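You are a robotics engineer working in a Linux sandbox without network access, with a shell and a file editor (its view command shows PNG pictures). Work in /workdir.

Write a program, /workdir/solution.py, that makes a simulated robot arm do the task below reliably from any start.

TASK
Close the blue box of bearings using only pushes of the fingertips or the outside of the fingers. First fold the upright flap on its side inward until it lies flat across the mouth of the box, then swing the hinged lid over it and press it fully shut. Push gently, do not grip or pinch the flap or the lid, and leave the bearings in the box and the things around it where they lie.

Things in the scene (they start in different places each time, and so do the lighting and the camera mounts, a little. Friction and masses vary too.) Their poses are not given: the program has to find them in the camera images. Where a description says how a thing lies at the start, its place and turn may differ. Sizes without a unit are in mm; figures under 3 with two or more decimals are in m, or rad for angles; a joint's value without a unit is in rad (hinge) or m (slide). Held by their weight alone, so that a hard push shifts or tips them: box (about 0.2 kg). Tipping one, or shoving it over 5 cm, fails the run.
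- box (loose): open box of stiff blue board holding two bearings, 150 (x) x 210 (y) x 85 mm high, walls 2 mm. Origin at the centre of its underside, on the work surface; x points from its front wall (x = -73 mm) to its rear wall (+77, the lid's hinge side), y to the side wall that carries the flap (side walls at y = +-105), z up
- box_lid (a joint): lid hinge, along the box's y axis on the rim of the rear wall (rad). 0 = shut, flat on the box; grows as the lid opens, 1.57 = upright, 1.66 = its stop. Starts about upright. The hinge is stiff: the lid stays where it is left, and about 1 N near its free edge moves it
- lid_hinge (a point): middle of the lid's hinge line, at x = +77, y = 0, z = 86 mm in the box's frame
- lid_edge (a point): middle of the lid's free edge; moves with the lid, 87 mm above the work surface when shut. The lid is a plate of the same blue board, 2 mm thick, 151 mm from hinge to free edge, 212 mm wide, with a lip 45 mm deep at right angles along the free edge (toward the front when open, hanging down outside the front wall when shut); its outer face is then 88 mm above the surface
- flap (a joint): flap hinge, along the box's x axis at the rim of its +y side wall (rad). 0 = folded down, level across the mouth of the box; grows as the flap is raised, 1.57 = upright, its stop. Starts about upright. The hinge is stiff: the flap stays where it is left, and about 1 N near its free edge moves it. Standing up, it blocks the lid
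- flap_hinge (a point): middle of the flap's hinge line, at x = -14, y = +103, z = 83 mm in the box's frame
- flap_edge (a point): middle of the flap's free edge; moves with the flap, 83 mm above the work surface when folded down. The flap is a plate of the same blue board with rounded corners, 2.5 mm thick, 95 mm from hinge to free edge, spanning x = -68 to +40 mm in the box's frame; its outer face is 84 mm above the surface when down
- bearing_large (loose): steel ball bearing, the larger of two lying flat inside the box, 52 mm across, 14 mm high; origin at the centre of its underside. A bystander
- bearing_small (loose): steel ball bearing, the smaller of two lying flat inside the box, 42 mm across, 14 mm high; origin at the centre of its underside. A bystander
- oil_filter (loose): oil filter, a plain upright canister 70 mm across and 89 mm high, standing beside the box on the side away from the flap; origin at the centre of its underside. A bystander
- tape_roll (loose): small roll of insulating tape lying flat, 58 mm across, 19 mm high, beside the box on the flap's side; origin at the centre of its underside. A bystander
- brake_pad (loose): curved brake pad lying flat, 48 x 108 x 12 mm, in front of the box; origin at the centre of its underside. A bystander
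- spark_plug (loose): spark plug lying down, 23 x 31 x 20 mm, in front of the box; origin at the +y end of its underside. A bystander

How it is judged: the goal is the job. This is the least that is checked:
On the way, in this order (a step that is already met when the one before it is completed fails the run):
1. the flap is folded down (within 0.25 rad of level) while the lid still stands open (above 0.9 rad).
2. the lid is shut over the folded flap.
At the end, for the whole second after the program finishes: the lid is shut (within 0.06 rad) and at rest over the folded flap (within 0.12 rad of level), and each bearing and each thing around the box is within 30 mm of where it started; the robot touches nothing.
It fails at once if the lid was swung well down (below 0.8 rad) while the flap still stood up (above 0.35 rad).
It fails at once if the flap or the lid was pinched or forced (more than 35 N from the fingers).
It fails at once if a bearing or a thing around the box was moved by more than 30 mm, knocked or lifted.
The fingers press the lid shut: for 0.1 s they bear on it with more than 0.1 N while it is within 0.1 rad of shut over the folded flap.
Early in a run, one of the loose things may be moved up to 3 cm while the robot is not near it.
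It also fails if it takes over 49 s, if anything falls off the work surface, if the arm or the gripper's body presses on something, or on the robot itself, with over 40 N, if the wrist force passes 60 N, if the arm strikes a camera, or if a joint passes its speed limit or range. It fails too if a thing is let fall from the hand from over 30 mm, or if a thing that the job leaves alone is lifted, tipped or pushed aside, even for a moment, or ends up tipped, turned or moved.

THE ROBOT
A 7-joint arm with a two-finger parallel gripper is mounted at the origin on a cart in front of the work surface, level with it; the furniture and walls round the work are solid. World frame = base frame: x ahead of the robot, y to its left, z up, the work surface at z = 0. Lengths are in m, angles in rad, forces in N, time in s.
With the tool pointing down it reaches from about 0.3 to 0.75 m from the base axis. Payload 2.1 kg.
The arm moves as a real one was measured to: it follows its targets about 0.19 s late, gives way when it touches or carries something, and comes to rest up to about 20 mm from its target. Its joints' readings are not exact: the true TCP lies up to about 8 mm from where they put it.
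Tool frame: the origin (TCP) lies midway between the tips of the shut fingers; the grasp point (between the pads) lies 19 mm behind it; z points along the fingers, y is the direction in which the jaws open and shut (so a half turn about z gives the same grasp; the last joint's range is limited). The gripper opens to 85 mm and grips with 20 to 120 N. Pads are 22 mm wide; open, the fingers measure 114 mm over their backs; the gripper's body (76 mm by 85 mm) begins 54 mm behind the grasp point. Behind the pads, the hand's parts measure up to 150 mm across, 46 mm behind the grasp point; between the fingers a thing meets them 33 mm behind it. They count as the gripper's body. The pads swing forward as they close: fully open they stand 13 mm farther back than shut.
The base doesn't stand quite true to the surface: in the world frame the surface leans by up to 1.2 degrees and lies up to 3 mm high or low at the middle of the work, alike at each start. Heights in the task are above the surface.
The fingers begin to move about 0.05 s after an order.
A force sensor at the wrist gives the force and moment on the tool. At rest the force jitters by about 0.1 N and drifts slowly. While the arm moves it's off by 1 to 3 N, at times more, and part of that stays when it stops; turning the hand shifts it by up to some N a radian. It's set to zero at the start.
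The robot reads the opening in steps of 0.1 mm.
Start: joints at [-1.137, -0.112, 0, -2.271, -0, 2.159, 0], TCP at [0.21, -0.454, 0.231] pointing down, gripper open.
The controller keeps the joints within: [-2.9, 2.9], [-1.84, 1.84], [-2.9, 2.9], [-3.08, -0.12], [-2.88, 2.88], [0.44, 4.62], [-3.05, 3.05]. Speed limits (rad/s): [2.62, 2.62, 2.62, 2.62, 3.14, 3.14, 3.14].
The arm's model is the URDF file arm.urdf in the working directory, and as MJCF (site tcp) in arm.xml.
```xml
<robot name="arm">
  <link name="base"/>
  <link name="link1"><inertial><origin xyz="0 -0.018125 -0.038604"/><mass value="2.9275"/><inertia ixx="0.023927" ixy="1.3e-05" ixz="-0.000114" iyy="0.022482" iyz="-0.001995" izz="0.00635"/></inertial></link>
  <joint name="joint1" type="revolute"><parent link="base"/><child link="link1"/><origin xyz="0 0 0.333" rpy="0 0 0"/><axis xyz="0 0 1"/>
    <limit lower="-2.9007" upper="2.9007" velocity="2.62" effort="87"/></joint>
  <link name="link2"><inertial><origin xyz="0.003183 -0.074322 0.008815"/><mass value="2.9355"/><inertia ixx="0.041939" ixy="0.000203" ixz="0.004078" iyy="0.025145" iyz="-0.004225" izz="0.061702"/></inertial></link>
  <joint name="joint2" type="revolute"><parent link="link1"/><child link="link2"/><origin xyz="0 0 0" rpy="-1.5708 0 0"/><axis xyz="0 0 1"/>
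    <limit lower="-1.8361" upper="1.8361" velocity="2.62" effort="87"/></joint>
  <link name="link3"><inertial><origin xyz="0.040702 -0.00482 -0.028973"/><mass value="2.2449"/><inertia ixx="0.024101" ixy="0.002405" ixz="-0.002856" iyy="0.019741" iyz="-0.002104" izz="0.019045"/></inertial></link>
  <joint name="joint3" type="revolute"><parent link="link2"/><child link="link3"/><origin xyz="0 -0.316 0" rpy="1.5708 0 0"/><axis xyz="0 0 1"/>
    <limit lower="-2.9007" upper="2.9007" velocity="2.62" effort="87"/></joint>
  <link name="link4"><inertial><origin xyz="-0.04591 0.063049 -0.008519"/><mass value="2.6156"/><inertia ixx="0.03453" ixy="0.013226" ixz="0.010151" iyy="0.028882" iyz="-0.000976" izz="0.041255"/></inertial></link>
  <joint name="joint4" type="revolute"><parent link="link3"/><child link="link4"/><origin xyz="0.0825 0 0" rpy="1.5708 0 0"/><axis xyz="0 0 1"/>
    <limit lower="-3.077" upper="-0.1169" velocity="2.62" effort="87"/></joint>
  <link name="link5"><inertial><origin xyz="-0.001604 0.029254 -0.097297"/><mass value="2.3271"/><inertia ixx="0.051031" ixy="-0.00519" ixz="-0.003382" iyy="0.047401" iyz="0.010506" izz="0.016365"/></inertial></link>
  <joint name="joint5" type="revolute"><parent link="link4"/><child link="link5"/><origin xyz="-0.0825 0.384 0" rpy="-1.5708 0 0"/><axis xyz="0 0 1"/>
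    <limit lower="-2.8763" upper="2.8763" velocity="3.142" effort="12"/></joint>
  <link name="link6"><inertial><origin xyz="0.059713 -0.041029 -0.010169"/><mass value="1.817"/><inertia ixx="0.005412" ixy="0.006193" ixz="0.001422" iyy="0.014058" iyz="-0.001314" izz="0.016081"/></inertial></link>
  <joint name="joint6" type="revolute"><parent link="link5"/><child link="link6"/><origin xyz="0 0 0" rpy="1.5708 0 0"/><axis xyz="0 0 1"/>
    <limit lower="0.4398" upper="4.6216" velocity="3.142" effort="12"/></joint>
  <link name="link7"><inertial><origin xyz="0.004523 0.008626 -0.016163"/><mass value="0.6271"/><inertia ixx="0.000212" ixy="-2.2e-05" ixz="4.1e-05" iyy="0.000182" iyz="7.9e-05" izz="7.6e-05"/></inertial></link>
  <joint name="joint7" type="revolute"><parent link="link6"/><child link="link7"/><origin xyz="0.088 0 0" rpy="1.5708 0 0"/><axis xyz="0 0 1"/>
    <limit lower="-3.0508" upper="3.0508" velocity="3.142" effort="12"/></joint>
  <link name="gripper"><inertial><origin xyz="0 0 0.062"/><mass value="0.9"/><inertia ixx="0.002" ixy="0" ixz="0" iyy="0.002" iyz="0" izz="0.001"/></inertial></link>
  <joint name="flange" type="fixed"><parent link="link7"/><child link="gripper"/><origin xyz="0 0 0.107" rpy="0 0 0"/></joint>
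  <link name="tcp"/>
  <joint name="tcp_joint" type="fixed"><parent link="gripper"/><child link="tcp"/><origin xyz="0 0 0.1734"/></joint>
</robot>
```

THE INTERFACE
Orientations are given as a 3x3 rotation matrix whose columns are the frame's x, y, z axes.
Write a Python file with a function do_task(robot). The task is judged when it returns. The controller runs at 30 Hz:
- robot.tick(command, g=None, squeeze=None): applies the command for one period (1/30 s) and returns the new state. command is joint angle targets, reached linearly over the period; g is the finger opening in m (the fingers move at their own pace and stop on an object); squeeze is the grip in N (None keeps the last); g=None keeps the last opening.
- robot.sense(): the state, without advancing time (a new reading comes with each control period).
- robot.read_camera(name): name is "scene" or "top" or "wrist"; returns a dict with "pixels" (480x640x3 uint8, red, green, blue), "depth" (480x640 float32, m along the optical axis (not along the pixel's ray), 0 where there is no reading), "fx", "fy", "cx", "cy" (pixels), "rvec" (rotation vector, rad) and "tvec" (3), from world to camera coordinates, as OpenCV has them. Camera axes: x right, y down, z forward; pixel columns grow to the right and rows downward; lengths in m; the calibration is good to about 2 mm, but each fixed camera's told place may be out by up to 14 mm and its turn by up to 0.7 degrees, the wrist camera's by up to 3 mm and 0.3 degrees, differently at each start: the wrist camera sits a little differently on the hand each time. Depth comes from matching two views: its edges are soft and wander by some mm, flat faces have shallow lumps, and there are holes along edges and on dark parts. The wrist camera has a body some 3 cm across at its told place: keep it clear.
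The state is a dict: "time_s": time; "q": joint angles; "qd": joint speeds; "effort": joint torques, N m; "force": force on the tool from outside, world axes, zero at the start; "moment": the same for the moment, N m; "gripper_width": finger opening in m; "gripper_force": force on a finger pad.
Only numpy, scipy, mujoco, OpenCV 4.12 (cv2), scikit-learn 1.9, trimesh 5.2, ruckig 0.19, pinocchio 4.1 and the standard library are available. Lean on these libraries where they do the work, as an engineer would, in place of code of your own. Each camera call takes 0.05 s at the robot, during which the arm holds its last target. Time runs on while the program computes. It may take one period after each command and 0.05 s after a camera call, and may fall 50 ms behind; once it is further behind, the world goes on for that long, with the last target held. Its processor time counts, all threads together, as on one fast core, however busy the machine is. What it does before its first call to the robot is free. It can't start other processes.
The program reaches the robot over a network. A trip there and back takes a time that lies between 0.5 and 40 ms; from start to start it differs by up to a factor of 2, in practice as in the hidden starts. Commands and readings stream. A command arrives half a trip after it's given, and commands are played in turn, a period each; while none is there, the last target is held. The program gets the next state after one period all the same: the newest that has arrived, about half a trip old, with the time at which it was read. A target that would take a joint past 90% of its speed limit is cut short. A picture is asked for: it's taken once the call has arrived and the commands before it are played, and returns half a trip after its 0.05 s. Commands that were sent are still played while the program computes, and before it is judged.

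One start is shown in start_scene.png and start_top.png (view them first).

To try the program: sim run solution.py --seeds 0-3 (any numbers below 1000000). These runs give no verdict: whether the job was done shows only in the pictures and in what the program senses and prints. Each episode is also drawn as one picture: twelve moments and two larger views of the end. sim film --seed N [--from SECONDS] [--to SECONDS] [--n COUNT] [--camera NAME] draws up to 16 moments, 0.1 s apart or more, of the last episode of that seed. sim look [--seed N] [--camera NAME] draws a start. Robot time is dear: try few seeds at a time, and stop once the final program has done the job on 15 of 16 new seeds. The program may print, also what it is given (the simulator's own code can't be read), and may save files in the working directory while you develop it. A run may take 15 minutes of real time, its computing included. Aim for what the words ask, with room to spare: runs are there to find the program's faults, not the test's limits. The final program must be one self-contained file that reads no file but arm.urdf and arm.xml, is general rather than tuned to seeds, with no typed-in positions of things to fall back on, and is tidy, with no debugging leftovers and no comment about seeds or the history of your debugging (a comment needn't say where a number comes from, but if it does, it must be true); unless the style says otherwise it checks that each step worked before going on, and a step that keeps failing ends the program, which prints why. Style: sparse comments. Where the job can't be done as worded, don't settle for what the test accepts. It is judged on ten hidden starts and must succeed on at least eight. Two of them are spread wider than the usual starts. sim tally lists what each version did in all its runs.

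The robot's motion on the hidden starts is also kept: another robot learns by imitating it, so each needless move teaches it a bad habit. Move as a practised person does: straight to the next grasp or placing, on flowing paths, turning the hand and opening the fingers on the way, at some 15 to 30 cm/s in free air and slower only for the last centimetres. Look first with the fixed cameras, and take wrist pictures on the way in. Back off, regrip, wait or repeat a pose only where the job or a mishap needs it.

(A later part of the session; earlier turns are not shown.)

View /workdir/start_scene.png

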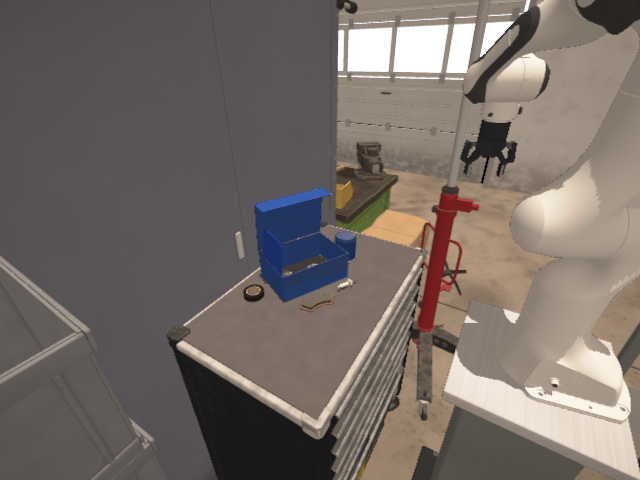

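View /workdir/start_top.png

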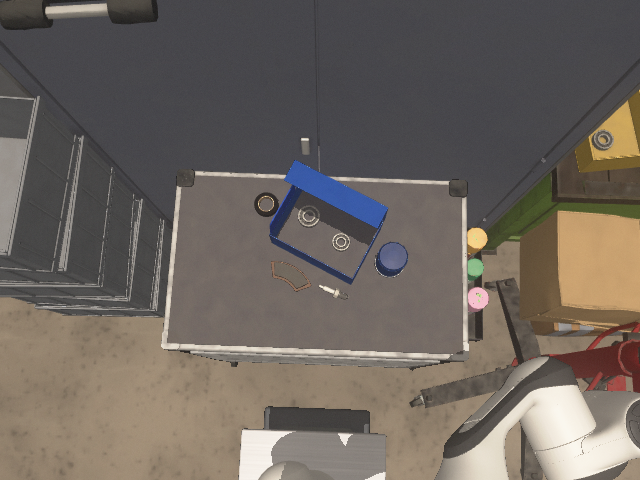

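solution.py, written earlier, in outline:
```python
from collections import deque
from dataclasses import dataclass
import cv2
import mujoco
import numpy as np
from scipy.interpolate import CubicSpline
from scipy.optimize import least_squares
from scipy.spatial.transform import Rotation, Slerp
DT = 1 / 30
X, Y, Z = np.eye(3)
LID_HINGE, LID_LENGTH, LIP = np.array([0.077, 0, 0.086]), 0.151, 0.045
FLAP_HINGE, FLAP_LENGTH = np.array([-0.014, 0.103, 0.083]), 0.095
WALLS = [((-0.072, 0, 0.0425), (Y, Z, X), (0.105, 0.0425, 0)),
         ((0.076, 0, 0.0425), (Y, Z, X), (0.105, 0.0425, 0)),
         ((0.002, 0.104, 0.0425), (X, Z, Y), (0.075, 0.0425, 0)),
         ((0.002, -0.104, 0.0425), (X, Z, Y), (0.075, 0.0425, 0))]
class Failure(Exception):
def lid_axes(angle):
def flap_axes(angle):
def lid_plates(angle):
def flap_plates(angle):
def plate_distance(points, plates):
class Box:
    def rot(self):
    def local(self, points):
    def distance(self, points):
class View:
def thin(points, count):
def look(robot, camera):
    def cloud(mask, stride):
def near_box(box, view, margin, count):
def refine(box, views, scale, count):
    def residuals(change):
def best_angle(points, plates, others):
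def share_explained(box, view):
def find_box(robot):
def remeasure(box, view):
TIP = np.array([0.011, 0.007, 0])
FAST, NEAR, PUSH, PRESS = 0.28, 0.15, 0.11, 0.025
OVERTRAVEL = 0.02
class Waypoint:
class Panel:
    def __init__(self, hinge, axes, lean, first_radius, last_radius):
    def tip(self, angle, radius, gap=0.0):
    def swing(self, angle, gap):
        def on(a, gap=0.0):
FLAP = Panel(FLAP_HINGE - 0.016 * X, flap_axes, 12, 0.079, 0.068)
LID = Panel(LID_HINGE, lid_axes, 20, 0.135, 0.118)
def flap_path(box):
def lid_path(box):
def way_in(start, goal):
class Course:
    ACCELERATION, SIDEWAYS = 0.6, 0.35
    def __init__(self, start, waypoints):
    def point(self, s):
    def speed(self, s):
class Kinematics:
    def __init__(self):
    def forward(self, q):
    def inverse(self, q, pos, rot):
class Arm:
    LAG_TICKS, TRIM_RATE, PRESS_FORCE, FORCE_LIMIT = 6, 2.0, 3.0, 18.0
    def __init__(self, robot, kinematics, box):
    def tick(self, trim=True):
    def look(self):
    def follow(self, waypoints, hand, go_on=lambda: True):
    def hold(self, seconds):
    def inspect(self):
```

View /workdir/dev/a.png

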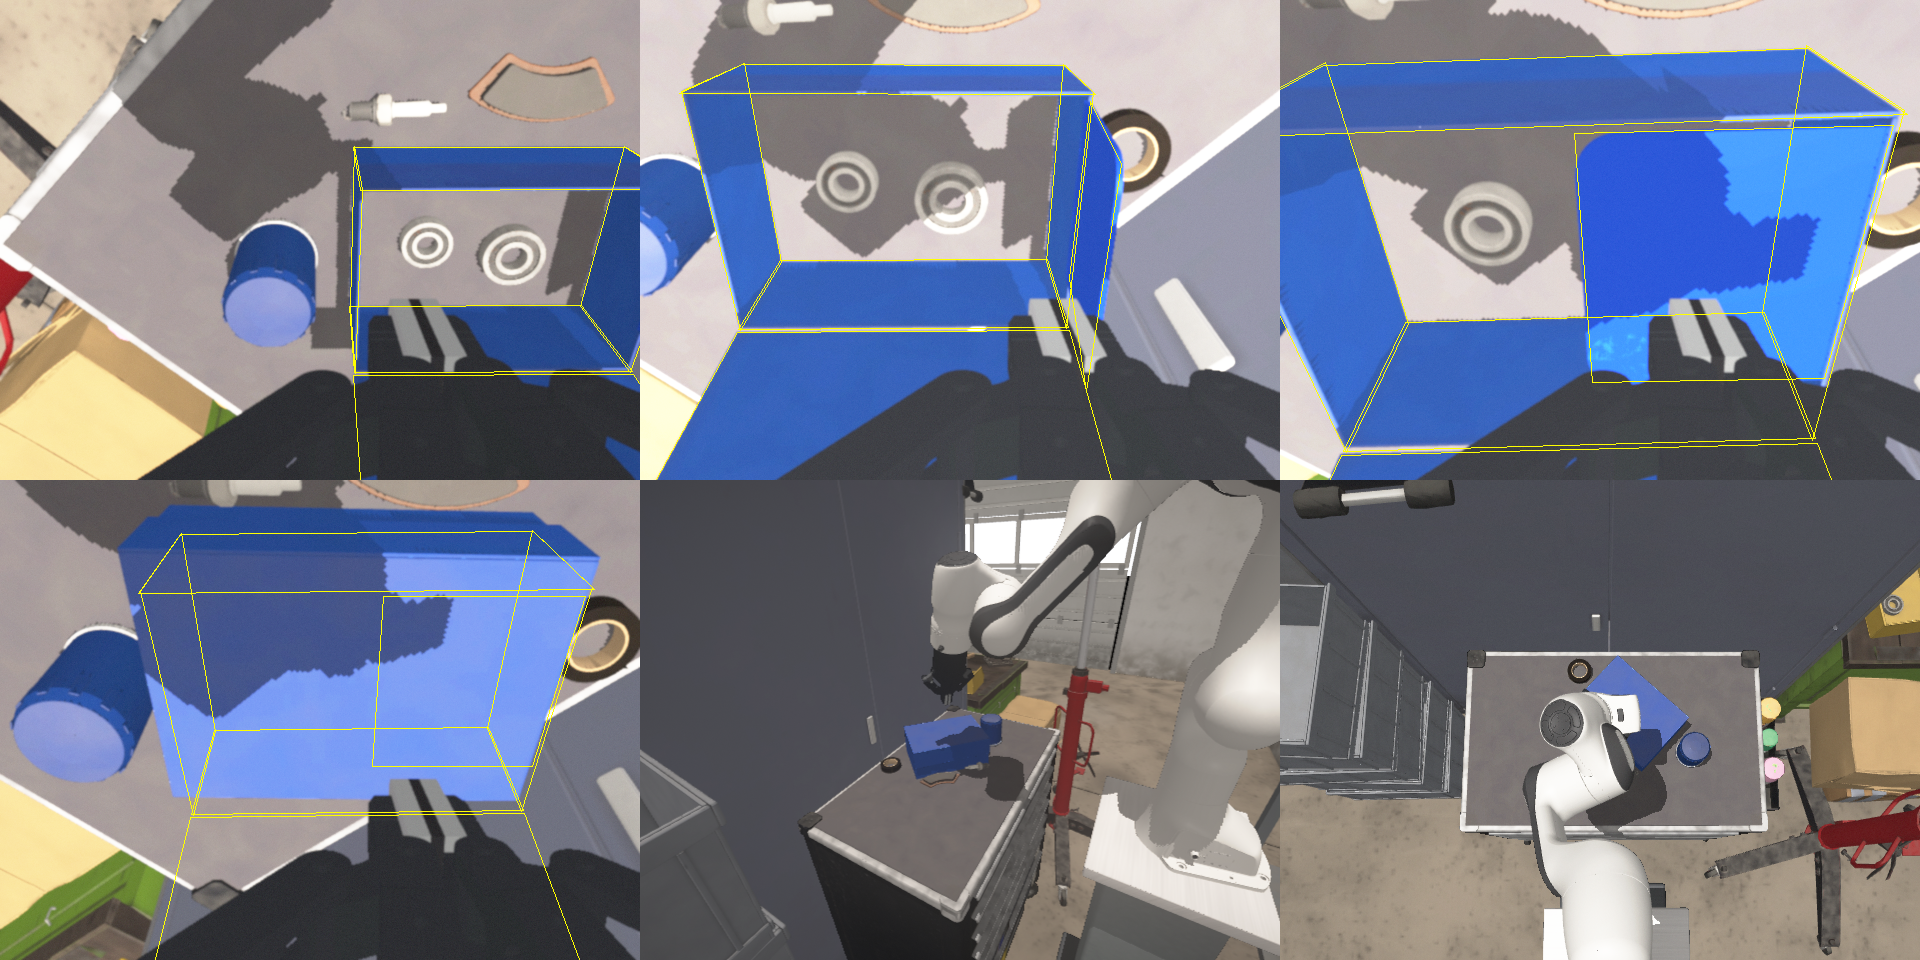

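```bash
cd /workdir; cat > dev/id.py <<'E'
import sys,os,pickle;sys.path.insert(0,'/workdir');os.chdir('/workdir')
from solution import *
np.set_printoptions(precision=4,suppress=True,linewidth=200)
log,pics=pickle.load(open(sys.argv[1],'rb'))
T=np.array([l[0]['time_s'] for l in log]);Q=np.array([l[0]['q'] for l in log]);V=np.array([l[0]['qd'] for l in log]);C=np.array([l[1] for l in log])
from scipy.signal import savgol_filter as sg
A=sg(V,5,2,deriv=1,delta=DT,axis=0)
ok=np.ones(len(T),bool)
for i in np.nonzero(np.diff(T)>.045)[0]:ok[i-2:i+4]=0
for d in(0,1,2,3):
  Cd=np.roll(C,d,0);print('delay',d)
  for j in range(7):
    m=ok&(abs(V[:,j])>.02);m[:4]=0
    M=np.c_[V[:,j],A[:,j],np.sign(V[:,j]),np.ones(len(T))][m];y=(Cd-Q)[m,j]
    w=np.linalg.lstsq(M,y,rcond=None)[0];print(j,m.sum(),w,'%.4f'%(M@w-y).std())
im=np.full((1400,1600,3),255,'u1')
for j in range(7):
    cv2.line(im,(0,j*200+100),(1600,j*200+100),(0,0,0))
    for y,c in(((np.roll(C,1,0)-Q)[:,j]*1000,(255,0,0)),(V[:,j]*160,(0,0,255)),((np.roll(C,1,0)-Q-.16*V)[:,j]*3000,(0,160,0))):
        cv2.polylines(im,[np.c_[T*120,j*200+100-y][1:].astype('i4')],False,c,1,cv2.LINE_AA)
cv2.imwrite('dev/a.png',im)
E
python dev/id.py dev/log_252218.pkl
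```

View /workdir/dev/a.png

```text
delay 0
0 209 [ 0.1807  0.0128  0.0086 -0.0008] 0.0065
1 272 [ 0.2375  0.0357  0.0161 -0.0135] 0.0132
2 190 [0.1591 0.0212 0.0078 0.0003] 0.0062
3 224 [ 0.2706  0.03    0.0116 -0.0011] 0.0128
4 213 [0.1777 0.0129 0.0173 0.0016] 0.0046
5 241 [ 0.1501  0.0179  0.0311 -0.0088] 0.0066
6 242 [0.1712 0.0137 0.0261 0.0019] 0.0063
delay 1
0 209 [ 0.1483  0.0087  0.0085 -0.0009] 0.0061
1 272 [ 0.2124  0.0284  0.0153 -0.014 ] 0.0106
2 190 [0.1285 0.0174 0.008  0.0003] 0.0059
3 224 [ 0.2446  0.022   0.0102 -0.0014] 0.0118
4 213 [0.153  0.0083 0.0164 0.0017] 0.0037
5 241 [ 0.1273  0.0136  0.03   -0.0091] 0.0061
6 242 [0.1414 0.0094 0.0259 0.0013] 0.0057
delay 2
0 209 [ 0.1159  0.0051  0.0084 -0.001 ] 0.0057
1 272 [ 0.186   0.0217  0.0144 -0.0143] 0.0088
2 190 [0.0974 0.0139 0.0082 0.0003] 0.0058
3 224 [ 0.2167  0.0148  0.009  -0.0016] 0.0111
4 213 [0.125  0.0041 0.0157 0.0018] 0.0034
5 241 [ 0.1027  0.0096  0.0289 -0.0091] 0.0061
6 242 [0.1106 0.0054 0.0257 0.001 ] 0.0055
delay 3
0 209 [ 0.0835  0.0021  0.0081 -0.001 ] 0.0055
1 272 [ 0.1583  0.0156  0.0134 -0.0145] 0.0079
2 190 [0.0658 0.0108 0.0084 0.0003] 0.0057
3 224 [ 0.1871  0.0083  0.008  -0.0019] 0.0108
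4 213 [0.0946 0.0007 0.0153 0.0018] 0.0033
5 241 [ 0.0761  0.0058  0.0277 -0.009 ] 0.0063
6 242 [0.0789 0.002  0.0254 0.0008] 0.0054
```

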